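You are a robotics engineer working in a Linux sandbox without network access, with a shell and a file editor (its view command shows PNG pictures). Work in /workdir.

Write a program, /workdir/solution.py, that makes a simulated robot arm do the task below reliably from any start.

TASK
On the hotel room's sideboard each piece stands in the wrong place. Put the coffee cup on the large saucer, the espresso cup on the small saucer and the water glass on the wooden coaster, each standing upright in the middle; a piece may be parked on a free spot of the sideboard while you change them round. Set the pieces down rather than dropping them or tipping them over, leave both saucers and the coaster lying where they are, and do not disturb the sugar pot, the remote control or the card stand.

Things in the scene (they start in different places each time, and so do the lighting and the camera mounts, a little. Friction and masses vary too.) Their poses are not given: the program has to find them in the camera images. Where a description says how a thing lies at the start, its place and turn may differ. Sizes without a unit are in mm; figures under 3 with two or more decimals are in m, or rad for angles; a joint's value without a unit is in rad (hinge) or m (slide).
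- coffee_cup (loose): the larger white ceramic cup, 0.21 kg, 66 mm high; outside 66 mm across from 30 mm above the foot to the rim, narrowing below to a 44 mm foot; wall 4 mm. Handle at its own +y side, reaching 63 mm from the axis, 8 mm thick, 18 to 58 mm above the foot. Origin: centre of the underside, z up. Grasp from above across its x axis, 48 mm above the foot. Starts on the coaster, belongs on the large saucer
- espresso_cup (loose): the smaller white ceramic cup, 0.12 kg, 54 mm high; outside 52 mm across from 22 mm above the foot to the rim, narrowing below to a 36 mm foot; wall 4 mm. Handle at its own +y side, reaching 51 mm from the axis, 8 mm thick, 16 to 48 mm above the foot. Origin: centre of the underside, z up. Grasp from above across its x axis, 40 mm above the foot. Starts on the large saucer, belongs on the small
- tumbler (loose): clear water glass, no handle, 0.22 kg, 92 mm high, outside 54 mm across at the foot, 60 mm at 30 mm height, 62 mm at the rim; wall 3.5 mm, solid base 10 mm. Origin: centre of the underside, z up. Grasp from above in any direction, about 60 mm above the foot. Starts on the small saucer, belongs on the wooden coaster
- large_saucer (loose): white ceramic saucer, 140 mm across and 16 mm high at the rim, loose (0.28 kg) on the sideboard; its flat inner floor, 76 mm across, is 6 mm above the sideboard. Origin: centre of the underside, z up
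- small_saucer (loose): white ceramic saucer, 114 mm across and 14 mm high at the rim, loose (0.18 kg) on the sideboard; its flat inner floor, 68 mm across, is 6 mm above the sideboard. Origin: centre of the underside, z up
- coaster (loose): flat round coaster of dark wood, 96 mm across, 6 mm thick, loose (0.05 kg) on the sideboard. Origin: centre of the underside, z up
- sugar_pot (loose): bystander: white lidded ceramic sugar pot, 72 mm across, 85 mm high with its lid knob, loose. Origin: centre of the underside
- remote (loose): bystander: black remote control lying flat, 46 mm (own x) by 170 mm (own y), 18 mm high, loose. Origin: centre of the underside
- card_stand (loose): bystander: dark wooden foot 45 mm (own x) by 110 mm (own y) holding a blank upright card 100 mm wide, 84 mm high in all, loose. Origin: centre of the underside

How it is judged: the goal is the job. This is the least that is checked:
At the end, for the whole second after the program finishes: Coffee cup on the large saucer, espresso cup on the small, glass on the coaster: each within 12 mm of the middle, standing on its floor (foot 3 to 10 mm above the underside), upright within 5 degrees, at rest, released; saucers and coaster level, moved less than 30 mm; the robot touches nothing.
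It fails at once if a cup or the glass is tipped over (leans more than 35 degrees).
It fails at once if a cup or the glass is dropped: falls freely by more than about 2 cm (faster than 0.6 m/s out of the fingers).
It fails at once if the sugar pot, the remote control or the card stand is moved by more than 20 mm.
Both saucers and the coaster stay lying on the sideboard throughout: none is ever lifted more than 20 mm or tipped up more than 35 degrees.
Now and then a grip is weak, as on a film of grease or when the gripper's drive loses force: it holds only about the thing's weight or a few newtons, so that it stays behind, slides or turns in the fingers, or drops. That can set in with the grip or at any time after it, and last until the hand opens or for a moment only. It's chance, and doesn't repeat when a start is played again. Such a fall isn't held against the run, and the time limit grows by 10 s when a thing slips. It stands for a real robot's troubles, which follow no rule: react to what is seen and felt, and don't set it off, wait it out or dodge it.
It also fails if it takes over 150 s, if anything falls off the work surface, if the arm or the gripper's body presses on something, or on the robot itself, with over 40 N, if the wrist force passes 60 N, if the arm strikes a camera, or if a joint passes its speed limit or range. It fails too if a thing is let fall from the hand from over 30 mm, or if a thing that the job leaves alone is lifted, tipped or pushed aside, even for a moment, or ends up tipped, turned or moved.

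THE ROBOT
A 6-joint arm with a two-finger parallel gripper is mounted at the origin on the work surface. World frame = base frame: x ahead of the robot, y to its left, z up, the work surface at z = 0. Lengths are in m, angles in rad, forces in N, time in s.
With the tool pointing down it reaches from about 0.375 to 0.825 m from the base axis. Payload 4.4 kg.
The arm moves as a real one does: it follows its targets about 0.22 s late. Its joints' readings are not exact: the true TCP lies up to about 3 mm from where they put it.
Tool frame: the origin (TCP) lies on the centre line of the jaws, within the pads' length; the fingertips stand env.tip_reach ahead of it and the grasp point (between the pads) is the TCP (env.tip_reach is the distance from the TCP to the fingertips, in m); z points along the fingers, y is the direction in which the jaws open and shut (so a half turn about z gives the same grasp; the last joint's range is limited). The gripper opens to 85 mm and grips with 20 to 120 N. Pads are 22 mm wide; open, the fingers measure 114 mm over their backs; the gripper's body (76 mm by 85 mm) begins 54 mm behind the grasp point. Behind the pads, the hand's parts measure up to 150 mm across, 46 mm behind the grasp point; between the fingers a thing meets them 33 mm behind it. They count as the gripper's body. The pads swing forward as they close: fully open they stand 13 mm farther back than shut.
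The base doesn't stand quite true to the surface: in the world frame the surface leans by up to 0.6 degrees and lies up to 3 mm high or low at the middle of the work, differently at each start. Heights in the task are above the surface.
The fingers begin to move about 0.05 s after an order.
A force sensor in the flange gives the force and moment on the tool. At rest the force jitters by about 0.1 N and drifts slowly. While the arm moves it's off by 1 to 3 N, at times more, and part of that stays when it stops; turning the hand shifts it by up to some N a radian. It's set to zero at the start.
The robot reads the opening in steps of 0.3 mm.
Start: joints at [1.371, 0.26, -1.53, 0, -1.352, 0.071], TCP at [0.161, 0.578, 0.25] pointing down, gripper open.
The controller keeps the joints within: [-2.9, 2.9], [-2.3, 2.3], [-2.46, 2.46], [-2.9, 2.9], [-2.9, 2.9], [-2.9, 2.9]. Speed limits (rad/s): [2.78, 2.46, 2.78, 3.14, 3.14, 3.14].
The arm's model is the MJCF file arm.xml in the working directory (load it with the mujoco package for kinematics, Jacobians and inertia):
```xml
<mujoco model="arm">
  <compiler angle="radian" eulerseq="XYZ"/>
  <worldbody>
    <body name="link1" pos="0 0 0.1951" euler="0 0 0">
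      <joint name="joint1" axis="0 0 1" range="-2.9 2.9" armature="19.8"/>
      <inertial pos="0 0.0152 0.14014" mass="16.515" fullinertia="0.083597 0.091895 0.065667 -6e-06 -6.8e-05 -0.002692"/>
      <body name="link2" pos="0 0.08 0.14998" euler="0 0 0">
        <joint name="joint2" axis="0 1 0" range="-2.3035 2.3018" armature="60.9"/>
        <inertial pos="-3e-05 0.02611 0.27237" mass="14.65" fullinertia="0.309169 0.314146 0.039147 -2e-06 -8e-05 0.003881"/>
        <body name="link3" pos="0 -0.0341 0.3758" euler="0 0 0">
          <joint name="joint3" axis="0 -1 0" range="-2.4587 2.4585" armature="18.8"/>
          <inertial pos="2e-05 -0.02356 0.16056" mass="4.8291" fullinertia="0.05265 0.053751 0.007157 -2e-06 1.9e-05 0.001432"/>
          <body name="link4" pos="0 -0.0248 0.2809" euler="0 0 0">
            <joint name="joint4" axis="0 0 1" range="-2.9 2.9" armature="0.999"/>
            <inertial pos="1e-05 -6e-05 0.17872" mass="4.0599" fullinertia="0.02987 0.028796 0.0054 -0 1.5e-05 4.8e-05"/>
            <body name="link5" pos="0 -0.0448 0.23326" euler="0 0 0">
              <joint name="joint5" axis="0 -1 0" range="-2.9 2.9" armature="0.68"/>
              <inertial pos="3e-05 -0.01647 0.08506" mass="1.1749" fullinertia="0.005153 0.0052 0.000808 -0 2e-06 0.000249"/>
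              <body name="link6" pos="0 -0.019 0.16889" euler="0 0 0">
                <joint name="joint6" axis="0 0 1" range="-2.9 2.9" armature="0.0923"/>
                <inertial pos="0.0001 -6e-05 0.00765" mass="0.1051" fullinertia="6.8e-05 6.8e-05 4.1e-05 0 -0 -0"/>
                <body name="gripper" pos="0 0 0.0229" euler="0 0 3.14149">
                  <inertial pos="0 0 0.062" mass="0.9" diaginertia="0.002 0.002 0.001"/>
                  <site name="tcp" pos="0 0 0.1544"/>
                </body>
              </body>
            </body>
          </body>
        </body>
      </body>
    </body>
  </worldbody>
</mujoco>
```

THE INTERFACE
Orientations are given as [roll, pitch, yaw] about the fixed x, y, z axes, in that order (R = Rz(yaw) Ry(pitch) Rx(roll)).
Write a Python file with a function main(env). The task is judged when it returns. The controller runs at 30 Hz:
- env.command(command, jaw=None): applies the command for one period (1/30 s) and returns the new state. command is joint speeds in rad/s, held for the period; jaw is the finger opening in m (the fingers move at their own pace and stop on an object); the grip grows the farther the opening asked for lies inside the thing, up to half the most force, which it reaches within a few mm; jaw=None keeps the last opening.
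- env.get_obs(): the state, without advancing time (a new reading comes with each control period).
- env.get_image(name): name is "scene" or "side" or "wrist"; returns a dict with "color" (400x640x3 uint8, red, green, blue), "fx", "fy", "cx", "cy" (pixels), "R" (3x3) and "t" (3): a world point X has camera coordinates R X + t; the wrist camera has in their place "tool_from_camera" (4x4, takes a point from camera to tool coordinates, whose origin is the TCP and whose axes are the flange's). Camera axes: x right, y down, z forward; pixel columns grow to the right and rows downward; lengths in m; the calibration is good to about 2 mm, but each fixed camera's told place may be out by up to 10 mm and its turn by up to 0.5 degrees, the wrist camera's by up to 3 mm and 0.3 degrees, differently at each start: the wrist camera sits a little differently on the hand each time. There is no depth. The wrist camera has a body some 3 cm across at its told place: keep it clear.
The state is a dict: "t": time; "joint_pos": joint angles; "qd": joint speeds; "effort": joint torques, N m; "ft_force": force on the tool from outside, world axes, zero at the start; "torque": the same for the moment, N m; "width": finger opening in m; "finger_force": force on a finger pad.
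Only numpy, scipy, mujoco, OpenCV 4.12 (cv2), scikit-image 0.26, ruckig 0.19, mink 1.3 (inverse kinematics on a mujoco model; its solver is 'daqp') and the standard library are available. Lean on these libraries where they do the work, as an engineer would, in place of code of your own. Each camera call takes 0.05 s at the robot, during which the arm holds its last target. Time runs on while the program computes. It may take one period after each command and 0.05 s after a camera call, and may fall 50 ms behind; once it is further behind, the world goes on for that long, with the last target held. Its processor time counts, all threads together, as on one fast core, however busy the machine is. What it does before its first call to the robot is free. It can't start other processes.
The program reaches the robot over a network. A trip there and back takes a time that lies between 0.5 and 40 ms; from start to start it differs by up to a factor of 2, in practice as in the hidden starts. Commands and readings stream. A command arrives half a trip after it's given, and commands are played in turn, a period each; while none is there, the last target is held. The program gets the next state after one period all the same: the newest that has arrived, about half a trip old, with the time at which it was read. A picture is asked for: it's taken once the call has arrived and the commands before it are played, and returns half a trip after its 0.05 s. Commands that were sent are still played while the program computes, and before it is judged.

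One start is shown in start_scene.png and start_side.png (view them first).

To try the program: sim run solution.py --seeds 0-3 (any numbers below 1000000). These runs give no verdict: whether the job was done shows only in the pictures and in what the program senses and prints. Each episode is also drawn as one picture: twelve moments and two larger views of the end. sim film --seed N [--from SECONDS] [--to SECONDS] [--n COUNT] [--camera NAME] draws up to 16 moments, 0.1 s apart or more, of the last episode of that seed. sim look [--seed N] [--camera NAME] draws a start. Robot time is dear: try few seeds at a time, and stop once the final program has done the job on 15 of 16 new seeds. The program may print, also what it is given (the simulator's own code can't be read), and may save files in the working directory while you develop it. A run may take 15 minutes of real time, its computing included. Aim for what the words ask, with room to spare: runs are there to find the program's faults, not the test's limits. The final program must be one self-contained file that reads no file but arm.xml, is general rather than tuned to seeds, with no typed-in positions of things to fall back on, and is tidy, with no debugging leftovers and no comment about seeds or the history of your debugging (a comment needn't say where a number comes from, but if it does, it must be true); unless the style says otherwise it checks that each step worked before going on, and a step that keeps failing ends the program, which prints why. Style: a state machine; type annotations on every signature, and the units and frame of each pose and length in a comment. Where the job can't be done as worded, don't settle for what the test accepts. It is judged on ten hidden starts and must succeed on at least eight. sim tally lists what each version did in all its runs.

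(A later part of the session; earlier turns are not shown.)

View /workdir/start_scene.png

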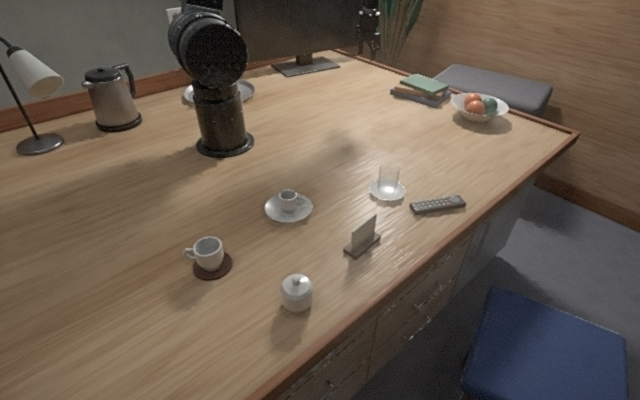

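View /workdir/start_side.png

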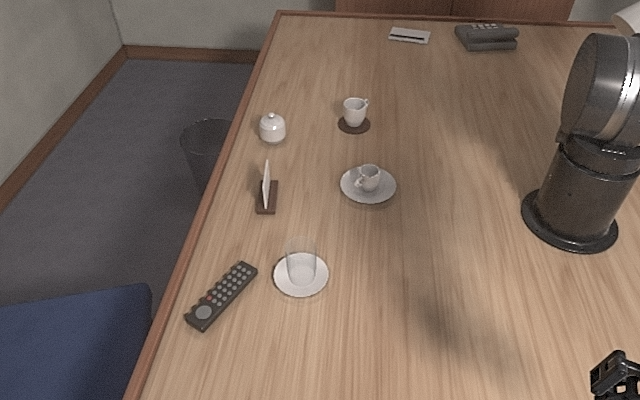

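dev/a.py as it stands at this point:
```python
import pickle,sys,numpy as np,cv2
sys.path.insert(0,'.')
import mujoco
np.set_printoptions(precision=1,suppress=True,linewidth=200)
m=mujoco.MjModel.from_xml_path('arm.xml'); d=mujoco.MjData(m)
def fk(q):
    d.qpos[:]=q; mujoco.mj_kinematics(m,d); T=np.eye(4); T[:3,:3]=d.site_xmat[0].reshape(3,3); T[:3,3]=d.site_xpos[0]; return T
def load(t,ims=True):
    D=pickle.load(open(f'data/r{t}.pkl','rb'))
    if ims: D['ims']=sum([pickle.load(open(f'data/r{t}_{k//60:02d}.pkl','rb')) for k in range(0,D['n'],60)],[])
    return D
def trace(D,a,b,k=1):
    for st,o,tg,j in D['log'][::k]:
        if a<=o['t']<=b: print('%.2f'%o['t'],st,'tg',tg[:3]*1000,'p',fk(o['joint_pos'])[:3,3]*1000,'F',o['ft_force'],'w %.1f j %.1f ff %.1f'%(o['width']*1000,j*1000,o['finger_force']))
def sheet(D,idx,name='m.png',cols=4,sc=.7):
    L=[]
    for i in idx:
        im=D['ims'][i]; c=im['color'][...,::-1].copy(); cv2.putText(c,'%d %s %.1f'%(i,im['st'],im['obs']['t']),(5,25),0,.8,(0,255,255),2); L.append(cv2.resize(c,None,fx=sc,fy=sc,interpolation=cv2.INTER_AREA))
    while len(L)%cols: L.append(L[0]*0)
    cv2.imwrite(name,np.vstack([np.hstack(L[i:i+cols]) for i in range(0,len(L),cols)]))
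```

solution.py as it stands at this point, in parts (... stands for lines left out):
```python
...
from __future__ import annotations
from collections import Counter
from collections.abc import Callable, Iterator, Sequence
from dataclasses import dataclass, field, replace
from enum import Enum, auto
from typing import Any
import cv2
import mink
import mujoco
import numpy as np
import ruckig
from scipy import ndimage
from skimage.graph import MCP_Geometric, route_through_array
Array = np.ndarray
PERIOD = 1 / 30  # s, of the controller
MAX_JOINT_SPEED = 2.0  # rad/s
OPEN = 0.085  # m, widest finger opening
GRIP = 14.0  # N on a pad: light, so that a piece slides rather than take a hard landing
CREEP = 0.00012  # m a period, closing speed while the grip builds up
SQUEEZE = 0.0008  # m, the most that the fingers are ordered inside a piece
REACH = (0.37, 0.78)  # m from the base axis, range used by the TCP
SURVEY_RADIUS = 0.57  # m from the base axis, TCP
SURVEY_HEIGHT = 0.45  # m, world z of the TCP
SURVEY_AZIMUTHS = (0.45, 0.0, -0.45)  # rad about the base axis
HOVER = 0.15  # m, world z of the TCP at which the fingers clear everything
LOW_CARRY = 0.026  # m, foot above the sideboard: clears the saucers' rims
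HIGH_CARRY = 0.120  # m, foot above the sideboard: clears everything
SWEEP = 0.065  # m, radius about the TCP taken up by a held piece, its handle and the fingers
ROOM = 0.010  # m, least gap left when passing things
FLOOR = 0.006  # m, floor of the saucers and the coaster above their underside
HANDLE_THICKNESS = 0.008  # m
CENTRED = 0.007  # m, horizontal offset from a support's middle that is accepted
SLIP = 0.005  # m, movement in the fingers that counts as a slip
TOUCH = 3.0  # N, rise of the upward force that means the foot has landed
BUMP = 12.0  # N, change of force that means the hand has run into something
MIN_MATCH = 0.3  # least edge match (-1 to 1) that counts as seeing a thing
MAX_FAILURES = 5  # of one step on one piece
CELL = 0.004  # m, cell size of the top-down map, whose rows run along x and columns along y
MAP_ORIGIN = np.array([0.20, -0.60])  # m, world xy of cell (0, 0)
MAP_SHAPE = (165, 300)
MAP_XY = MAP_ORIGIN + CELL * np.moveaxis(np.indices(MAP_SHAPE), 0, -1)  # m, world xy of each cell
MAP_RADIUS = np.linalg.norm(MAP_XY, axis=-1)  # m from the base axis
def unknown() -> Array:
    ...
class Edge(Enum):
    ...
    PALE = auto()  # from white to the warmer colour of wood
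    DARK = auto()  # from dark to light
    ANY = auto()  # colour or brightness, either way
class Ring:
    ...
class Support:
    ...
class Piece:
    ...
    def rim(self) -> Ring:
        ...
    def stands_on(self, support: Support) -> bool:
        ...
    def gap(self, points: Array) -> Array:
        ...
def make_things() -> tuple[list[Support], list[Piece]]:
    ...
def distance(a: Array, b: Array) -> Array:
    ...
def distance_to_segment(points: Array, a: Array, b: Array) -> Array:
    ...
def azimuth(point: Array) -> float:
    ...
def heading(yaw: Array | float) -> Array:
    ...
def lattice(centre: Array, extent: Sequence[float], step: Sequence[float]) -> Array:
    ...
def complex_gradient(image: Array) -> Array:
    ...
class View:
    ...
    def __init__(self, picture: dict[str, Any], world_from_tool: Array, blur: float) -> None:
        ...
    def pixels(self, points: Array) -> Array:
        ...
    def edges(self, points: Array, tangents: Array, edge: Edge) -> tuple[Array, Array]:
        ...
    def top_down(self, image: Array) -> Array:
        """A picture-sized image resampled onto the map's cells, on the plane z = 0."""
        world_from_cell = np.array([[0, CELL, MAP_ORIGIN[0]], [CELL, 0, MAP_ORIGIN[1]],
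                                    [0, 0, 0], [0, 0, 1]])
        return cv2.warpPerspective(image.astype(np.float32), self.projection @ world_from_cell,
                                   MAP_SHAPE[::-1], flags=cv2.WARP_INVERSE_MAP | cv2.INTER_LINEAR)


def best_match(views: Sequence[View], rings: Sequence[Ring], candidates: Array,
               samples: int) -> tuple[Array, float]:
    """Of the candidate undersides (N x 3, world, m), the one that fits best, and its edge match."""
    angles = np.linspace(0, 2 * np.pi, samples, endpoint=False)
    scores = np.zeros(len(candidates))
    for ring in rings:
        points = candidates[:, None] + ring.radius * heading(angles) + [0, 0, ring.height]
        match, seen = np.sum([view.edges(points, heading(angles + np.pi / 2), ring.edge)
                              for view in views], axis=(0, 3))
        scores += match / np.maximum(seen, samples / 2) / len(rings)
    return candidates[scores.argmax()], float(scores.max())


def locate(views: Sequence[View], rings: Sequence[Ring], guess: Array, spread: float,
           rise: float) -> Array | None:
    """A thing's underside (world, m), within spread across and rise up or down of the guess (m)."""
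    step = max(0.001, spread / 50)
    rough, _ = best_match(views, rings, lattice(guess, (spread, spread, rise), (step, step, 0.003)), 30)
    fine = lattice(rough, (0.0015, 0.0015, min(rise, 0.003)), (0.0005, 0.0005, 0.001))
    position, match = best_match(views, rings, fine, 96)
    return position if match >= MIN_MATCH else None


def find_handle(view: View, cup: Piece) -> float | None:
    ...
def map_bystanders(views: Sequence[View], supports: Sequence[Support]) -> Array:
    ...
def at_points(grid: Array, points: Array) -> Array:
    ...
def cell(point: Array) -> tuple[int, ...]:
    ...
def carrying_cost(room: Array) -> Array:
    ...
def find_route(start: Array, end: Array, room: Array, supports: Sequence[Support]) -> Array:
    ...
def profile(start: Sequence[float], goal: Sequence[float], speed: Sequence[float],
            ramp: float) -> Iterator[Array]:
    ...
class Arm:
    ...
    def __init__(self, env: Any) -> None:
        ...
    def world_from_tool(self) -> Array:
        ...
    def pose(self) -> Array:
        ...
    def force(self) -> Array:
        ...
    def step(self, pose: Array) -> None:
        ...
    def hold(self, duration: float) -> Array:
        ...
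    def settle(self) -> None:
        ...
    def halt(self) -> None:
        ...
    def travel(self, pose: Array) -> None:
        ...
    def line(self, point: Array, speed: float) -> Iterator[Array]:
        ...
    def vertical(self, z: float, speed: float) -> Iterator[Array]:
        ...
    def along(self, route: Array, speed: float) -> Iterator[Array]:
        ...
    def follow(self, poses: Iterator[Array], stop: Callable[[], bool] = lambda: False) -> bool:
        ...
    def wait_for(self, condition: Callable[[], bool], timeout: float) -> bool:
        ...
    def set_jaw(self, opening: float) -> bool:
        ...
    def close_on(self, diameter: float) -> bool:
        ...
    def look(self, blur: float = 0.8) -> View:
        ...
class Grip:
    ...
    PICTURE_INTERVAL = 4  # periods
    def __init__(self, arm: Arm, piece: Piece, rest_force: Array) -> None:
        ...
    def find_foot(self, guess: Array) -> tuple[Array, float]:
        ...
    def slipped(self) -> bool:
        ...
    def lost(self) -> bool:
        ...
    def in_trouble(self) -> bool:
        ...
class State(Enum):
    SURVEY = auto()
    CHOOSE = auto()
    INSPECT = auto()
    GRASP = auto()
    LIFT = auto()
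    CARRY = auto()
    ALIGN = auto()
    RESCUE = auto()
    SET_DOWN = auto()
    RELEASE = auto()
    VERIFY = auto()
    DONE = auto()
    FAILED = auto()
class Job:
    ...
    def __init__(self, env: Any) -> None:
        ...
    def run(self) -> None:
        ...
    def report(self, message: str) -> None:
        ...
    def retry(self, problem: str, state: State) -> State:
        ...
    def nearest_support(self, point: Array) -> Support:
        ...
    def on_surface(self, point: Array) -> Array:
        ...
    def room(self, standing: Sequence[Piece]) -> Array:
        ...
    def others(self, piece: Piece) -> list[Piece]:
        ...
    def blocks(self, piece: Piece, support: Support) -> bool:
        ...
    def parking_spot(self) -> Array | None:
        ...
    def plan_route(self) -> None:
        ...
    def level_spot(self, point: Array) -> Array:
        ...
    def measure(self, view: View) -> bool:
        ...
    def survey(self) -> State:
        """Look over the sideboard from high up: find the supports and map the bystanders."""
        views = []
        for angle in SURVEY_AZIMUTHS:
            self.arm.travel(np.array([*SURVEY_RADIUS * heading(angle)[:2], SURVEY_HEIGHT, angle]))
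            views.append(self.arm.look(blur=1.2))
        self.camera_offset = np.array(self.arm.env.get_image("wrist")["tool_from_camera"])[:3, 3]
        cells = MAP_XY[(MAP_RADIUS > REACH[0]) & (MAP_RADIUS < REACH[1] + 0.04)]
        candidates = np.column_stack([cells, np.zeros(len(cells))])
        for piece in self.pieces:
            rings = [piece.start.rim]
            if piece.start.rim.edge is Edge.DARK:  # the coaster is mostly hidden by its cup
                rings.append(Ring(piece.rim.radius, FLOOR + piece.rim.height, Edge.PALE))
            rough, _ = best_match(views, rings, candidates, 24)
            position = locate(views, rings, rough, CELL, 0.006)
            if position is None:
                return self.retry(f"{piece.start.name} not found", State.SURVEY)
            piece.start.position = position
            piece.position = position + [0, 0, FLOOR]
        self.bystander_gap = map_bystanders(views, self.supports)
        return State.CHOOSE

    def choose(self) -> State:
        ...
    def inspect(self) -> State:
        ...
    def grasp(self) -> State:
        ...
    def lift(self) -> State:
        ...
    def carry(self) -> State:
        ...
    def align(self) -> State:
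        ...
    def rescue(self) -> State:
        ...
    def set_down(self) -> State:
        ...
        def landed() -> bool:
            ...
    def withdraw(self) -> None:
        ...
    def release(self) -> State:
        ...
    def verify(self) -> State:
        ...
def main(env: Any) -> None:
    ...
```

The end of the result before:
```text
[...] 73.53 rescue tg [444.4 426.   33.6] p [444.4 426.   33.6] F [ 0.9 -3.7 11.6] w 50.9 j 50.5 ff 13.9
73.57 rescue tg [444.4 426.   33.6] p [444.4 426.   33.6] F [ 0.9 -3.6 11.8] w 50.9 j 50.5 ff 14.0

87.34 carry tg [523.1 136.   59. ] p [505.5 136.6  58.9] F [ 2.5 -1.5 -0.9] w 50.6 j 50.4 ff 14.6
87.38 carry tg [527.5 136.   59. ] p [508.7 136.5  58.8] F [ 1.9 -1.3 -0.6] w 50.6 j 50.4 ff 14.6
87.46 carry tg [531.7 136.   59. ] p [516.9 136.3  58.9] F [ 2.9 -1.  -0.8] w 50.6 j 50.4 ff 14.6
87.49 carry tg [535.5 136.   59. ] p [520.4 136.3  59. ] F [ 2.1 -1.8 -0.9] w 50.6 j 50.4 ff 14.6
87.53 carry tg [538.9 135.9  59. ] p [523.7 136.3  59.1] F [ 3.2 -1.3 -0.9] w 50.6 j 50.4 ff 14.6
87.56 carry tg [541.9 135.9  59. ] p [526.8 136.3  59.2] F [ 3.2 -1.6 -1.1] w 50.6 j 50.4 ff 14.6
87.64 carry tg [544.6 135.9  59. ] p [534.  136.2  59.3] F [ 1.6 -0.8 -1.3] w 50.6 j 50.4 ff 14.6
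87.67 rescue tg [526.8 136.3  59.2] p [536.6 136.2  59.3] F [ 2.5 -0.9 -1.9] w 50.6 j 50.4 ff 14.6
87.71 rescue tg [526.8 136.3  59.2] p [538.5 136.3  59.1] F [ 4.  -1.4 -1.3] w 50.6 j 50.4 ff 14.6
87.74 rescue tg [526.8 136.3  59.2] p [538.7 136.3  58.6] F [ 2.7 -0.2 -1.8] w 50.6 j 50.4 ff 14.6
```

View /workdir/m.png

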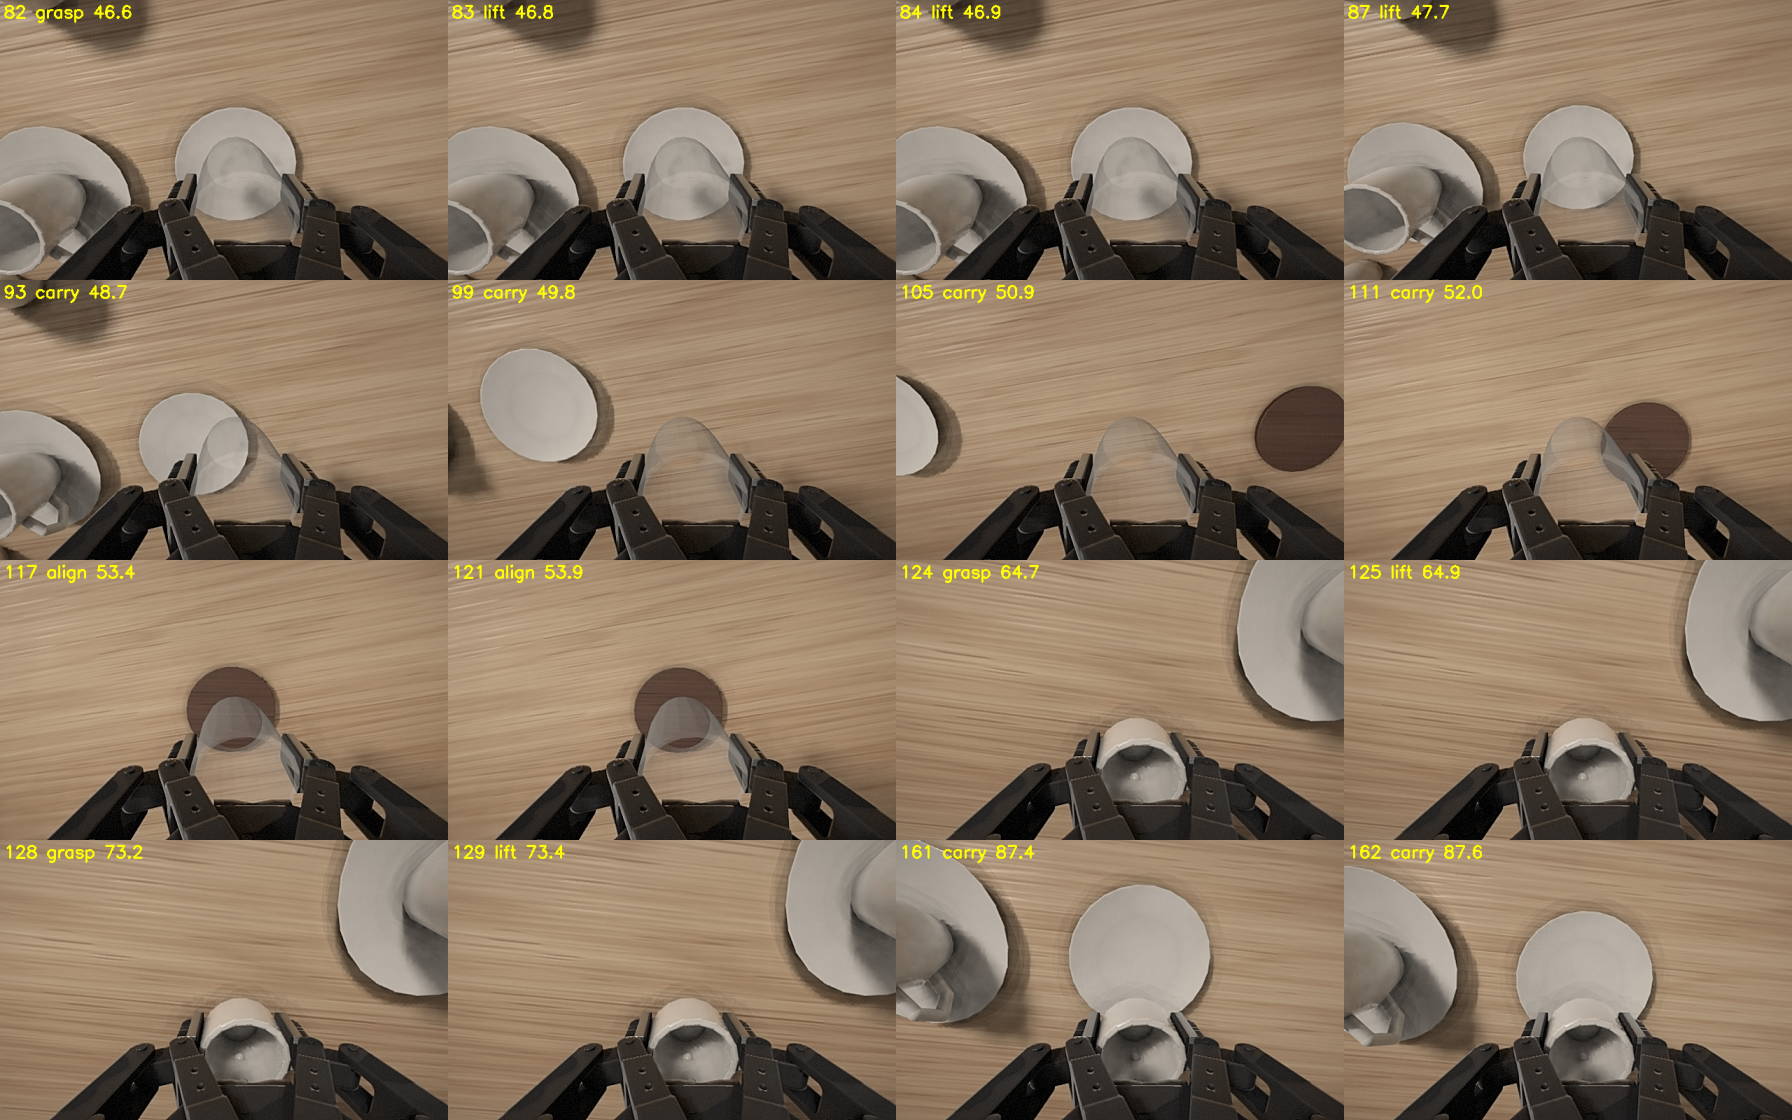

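```bash
cd /workdir; cat > dev/o3.py <<'E'
import sys; sys.path[:0]=['.','dev']
from solution import *
from a import load
np.set_printoptions(precision=1,suppress=True,linewidth=200)
flip=np.array([1.,-1,-1])
A,Dk,P=Edge.ANY,Edge.DARK,Edge.PALE
def mk(im,blur):
    v=View(im,np.diag([*flip,1.]),blur); v.usable[2:345,2:-2]=True; return v
if __name__=='__main__':
  D=load(370834); out=[]
  for i,r,g in [(124,[Ring(.026,.054,A),Ring(.022,.054,Dk)],.032),(161,[Ring(.026,.054,A),Ring(.022,.054,Dk)],.032),(50,[Ring(.033,.066,A),Ring(.029,.066,Dk)],.042),(82,[Ring(.031,.092,A),Ring(.027,0,A)],.067),(99,[Ring(.031,.092,A),Ring(.027,0,A)],.067),(117,[Ring(.031,.092,A),Ring(.027,0,A)],.067)]:
    v=mk(D['ims'][i],1.2); b,m=best_match([v],r,lattice(np.array([0,0,-g]),(.006,.004,.005),(.0005,.0005,.001)),60); print(i,b*flip*1e3,m)
    im=cv2.resize(D['ims'][i]['color'][170:370,240:440,::-1],None,fx=3,fy=3,interpolation=cv2.INTER_CUBIC)
    for q in r:
        for p in v.pixels(b+q.radius*heading(np.linspace(0,6.28,30))+[0,0,q.height]): cv2.circle(im,(int((p.real-240+.5)*3),int((p.imag-170+.5)*3)),2,(0,0,255),-1)
    out.append(im)
  cv2.imwrite('m.png',np.vstack([np.hstack(out[:3]),np.hstack(out[3:])]))
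E
python dev/o3.py
```

View /workdir/m.png

```text
124 [-1.5  0.5 33. ] 0.490770464803023
161 [-0.5 -0.  32. ] 0.41864005826892237
50 [ 2.5  0.5 43. ] 0.5520920894424093
82 [-2.   0.5 70. ] 0.4018016816321238
99 [-2.5  1.  71. ] 0.4194899237604127
117 [-2.   0.5 70. ] 0.5063737384684196
```

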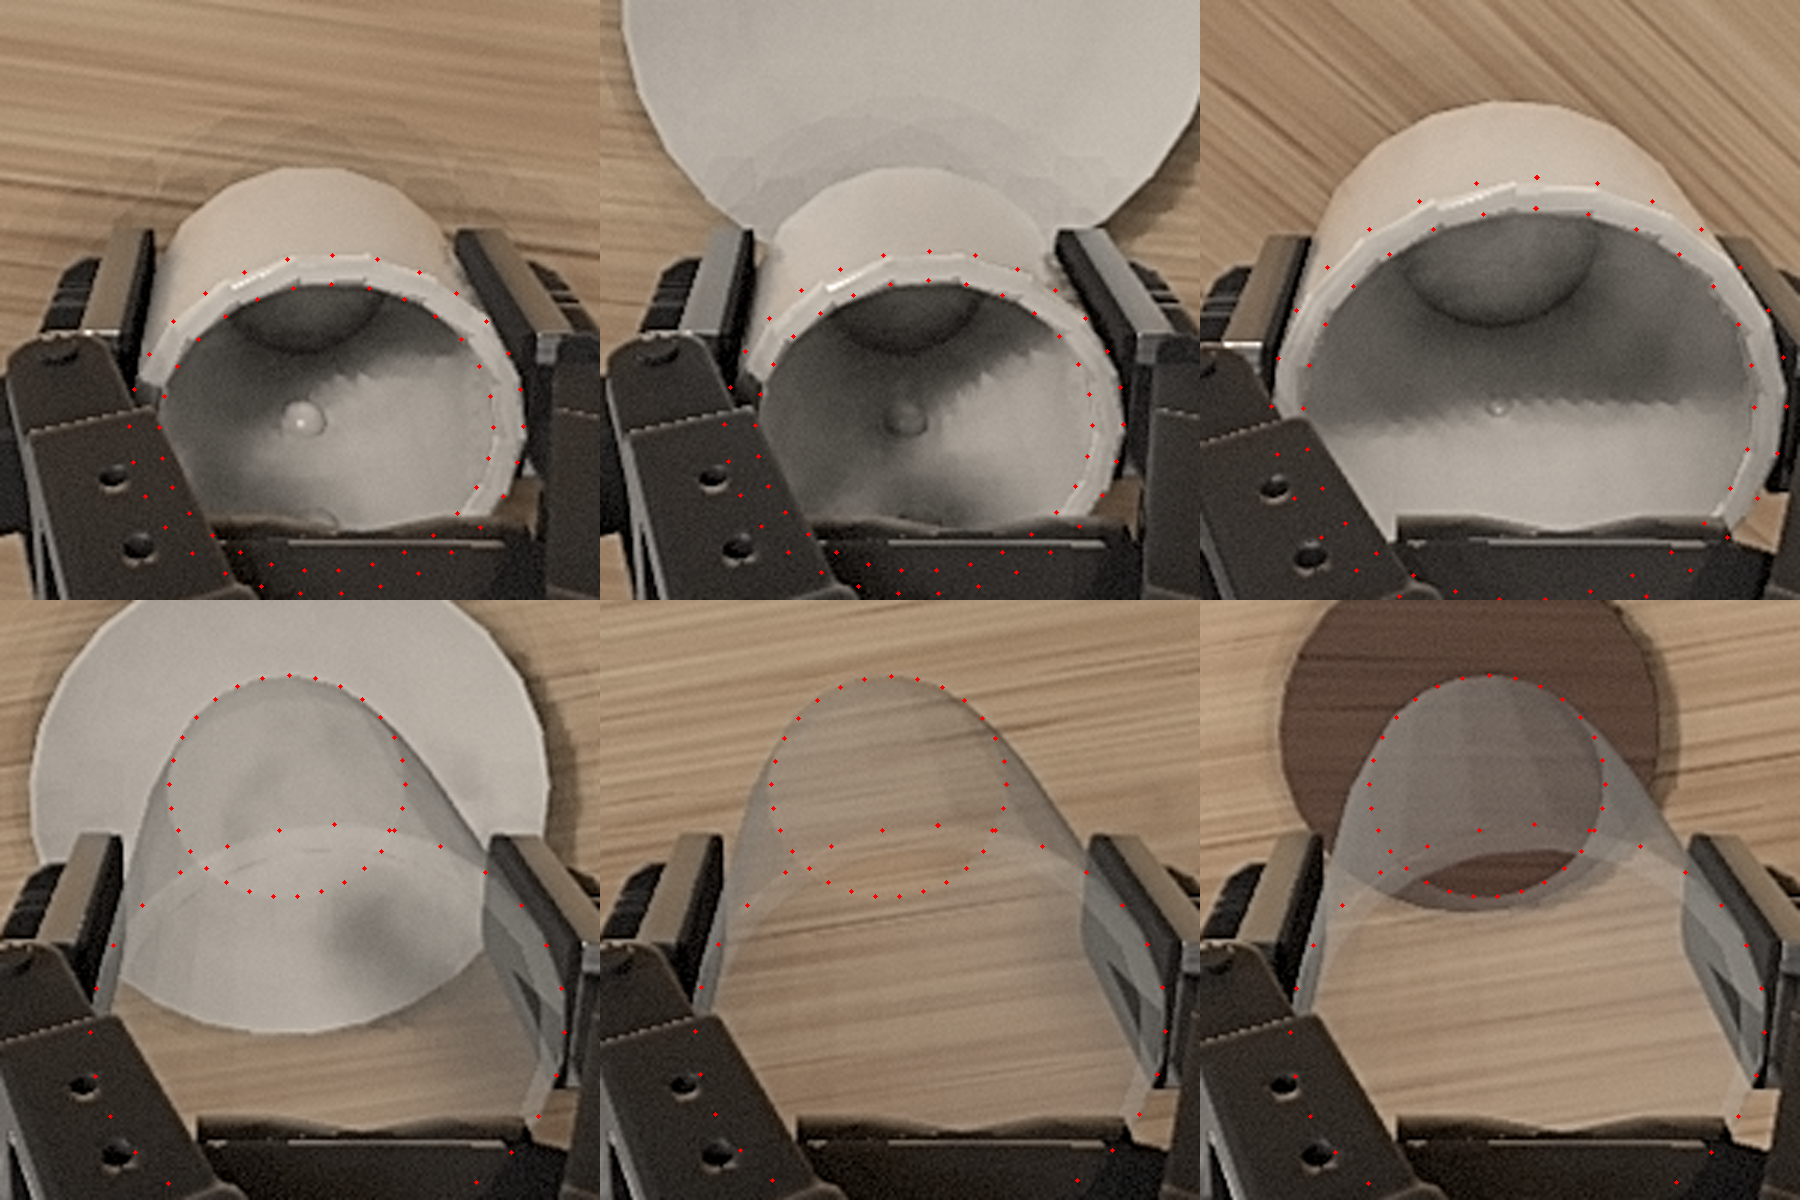

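```bash
cd /workdir; python - <<'E'
s=open('solution.py').read()
a=s.index("def best_match"); b=s.index("    scores = np.zeros(len(candidates))")
s=s[:a]+'''def circle(samples: int) -> Array:
    """Headings (rad) evenly spread all round."""
    return np.linspace(0, 2 * np.pi, samples, endpoint=False)


def best_match(views: Sequence[View], rings: Sequence[Ring], candidates: Array,
               angles: Array) -> tuple[Array, float]:
    """Of the candidate undersides (N x 3, world, m), the one that fits best, and its edge match.

    The rings are compared with the pictures at the given headings (rad).
    """
'''+s[b:]
s=s.replace("np.maximum(seen, samples / 2)","np.maximum(seen, len(angles) / 2)").replace("0.003)), 30)","0.003)), circle(30))").replace("fine, 96)","fine, circle(96))").replace("candidates, 24)","candidates, circle(24))")
open('solution.py','w').write(s)
E
cat > dev/o4.py <<'E'
import sys; sys.path[:0]=['.','dev']
from o3 import *
V={'espresso cup':(.032,{'in':[Ring(.022,.054,Dk)],'both':[Ring(.026,.054,A),Ring(.022,.054,Dk)]}),'coffee cup':(.042,{'in':[Ring(.029,.066,Dk)],'both':[Ring(.033,.066,A),Ring(.029,.066,Dk)]}),
'glass':(.067,{'foot':[Ring(.027,0,A)],'both':[Ring(.031,.092,A),Ring(.027,0,A)],'3':[Ring(.031,.092,A),Ring(.0275,.092,A),Ring(.027,0,A)]})}
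for tag in sys.argv[1:]:
  D=load(tag); G=[]
  for f in D['feet']:
    if f[1]=='grasp': G.append((f[2],[]))
    G[-1][1].append(f[5])
  for name,idx in G:
    if len(idx)<8: continue
    vs=[mk(D['ims'][i],1.2) for i in idx]; g,vv=V[name]
    for arc in (1.1,1.5):
      an=np.linspace(-arc,arc,40)
      for k,r in vv.items():
        seat,m=best_match(vs[:1],r,lattice(np.array([0,0,-g]),(.007,.004,.005),(.0005,.0005,.001)),an)
        sc=lambda d:np.array([best_match([v],r,lattice(seat+np.array(d)*1e-3,(.0015,.001,.002),(.0005,.0005,.001)),an)[1] for v in vs])
        s0=sc((0,0,0))
        print(name,arc,k,seat*flip*1e3,'%.2f seated %.2f-%.2f'%(m,s0.min(),s0.max()),' '.join('%s %.2f/%.2f'%(d,np.median(x),x.max()) for d in [(0,0,8),(0,0,14),(0,0,24),(6,0,0),(-6,0,0)] for x in [sc(d)]))
E
python dev/o4.py 370834
```

```text
espresso cup 1.1 in [-0.5  0.5 32. ] 0.82 seated 0.82-0.84 (0, 0, 8) 0.31/0.34 (0, 0, 14) 0.05/0.11 (0, 0, 24) 0.02/0.04 (6, 0, 0) -0.01/0.03 (-6, 0, 0) 0.10/0.14
espresso cup 1.1 both [-2.   0.5 35. ] 0.65 seated 0.64-0.70 (0, 0, 8) 0.35/0.37 (0, 0, 14) 0.30/0.32 (0, 0, 24) 0.03/0.05 (6, 0, 0) 0.07/0.11 (-6, 0, 0) 0.35/0.37
espresso cup 1.5 in [-2.5  1.5 37. ] 0.67 seated 0.66-0.70 (0, 0, 8) 0.43/0.45 (0, 0, 14) 0.02/0.07 (0, 0, 24) -0.02/-0.00 (6, 0, 0) -0.02/-0.01 (-6, 0, 0) 0.14/0.17
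espresso cup 1.5 both [-2.5  1.  36. ] 0.55 seated 0.55-0.62 (0, 0, 8) 0.26/0.29 (0, 0, 14) 0.22/0.24 (0, 0, 24) 0.03/0.06 (6, 0, 0) 0.15/0.20 (-6, 0, 0) 0.31/0.33
coffee cup 1.1 in [ 2.5  0.5 42. ] 0.76 seated 0.75-0.82 (0, 0, 8) 0.62/0.68 (0, 0, 14) 0.20/0.24 (0, 0, 24) 0.19/0.21 (6, 0, 0) 0.03/0.09 (-6, 0, 0) 0.17/0.20
coffee cup 1.1 both [ 2.   0.5 43. ] 0.65 seated 0.60-0.68 (0, 0, 8) 0.54/0.57 (0, 0, 14) 0.38/0.40 (0, 0, 24) 0.13/0.15 (6, 0, 0) 0.15/0.18 (-6, 0, 0) 0.36/0.39
coffee cup 1.5 in [ 2.   0.5 43. ] 0.69 seated 0.69-0.76 (0, 0, 8) 0.48/0.54 (0, 0, 14) 0.19/0.22 (0, 0, 24) 0.15/0.18 (6, 0, 0) 0.11/0.14 (-6, 0, 0) 0.13/0.17
coffee cup 1.5 both [ 2.   0.5 43. ] 0.66 seated 0.62-0.69 (0, 0, 8) 0.49/0.52 (0, 0, 14) 0.28/0.32 (0, 0, 24) 0.08/0.10 (6, 0, 0) 0.25/0.27 (-6, 0, 0) 0.33/0.36
glass 1.1 foot [-0.5  0.5 63. ] 0.57 seated 0.52-0.81 (0, 0, 8) 0.58/0.81 (0, 0, 14) 0.50/0.62 (0, 0, 24) 0.36/0.40 (6, 0, 0) 0.18/0.35 (-6, 0, 0) 0.25/0.33
glass 1.1 both [-1.5  0.5 69. ] 0.49 seated 0.42-0.58 (0, 0, 8) 0.45/0.59 (0, 0, 14) 0.43/0.55 (0, 0, 24) 0.21/0.26 (6, 0, 0) 0.20/0.27 (-6, 0, 0) 0.28/0.33
glass 1.1 3 [-1.5 -0.  69. ] 0.35 seated 0.34-0.57 (0, 0, 8) 0.38/0.47 (0, 0, 14) 0.34/0.46 (0, 0, 24) 0.19/0.21 (6, 0, 0) 0.23/0.29 (-6, 0, 0) 0.26/0.30
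glass 1.5 foot [-1.5 -0.  66. ] 0.54 seated 0.47-0.74 (0, 0, 8) 0.52/0.71 (0, 0, 14) 0.44/0.51 (0, 0, 24) 0.31/0.38 (6, 0, 0) 0.23/0.41 (-6, 0, 0) 0.29/0.34
glass 1.5 both [-2.   0.5 70. ] 0.51 seated 0.46-0.59 (0, 0, 8) 0.42/0.52 (0, 0, 14) 0.36/0.47 (0, 0, 24) 0.19/0.23 (6, 0, 0) 0.31/0.36 (-6, 0, 0) 0.30/0.35
glass 1.5 3 [-1.5  0.5 69. ] 0.37 seated 0.37-0.57 (0, 0, 8) 0.35/0.42 (0, 0, 14) 0.29/0.36 (0, 0, 24) 0.16/0.20 (6, 0, 0) 0.31/0.35 (-6, 0, 0) 0.27/0.31
espresso cup 1.1 in [-0.5  0.5 31. ] 0.83 seated 0.80-0.83 (0, 0, 8) 0.28/0.30 (0, 0, 14) 0.07/0.10 (0, 0, 24) -0.02/0.04 (6, 0, 0) -0.05/0.04 (-6, 0, 0) 0.14/0.17
espresso cup 1.1 both [-1.   0.5 32. ] 0.70 seated 0.63-0.70 (0, 0, 8) 0.36/0.37 (0, 0, 14) 0.28/0.32 (0, 0, 24) 0.02/0.05 (6, 0, 0) 0.09/0.12 (-6, 0, 0) 0.37/0.39
espresso cup 1.5 in [-1.5  1.  34. ] 0.69 seated 0.61-0.69 (0, 0, 8) 0.32/0.36 (0, 0, 14) 0.05/0.07 (0, 0, 24) -0.02/0.03 (6, 0, 0) -0.08/-0.04 (-6, 0, 0) 0.12/0.14
espresso cup 1.5 both [-1.5  1.  34. ] 0.60 seated 0.51-0.60 (0, 0, 8) 0.38/0.41 (0, 0, 14) 0.22/0.25 (0, 0, 24) 0.01/0.04 (6, 0, 0) 0.13/0.16 (-6, 0, 0) 0.32/0.33
```

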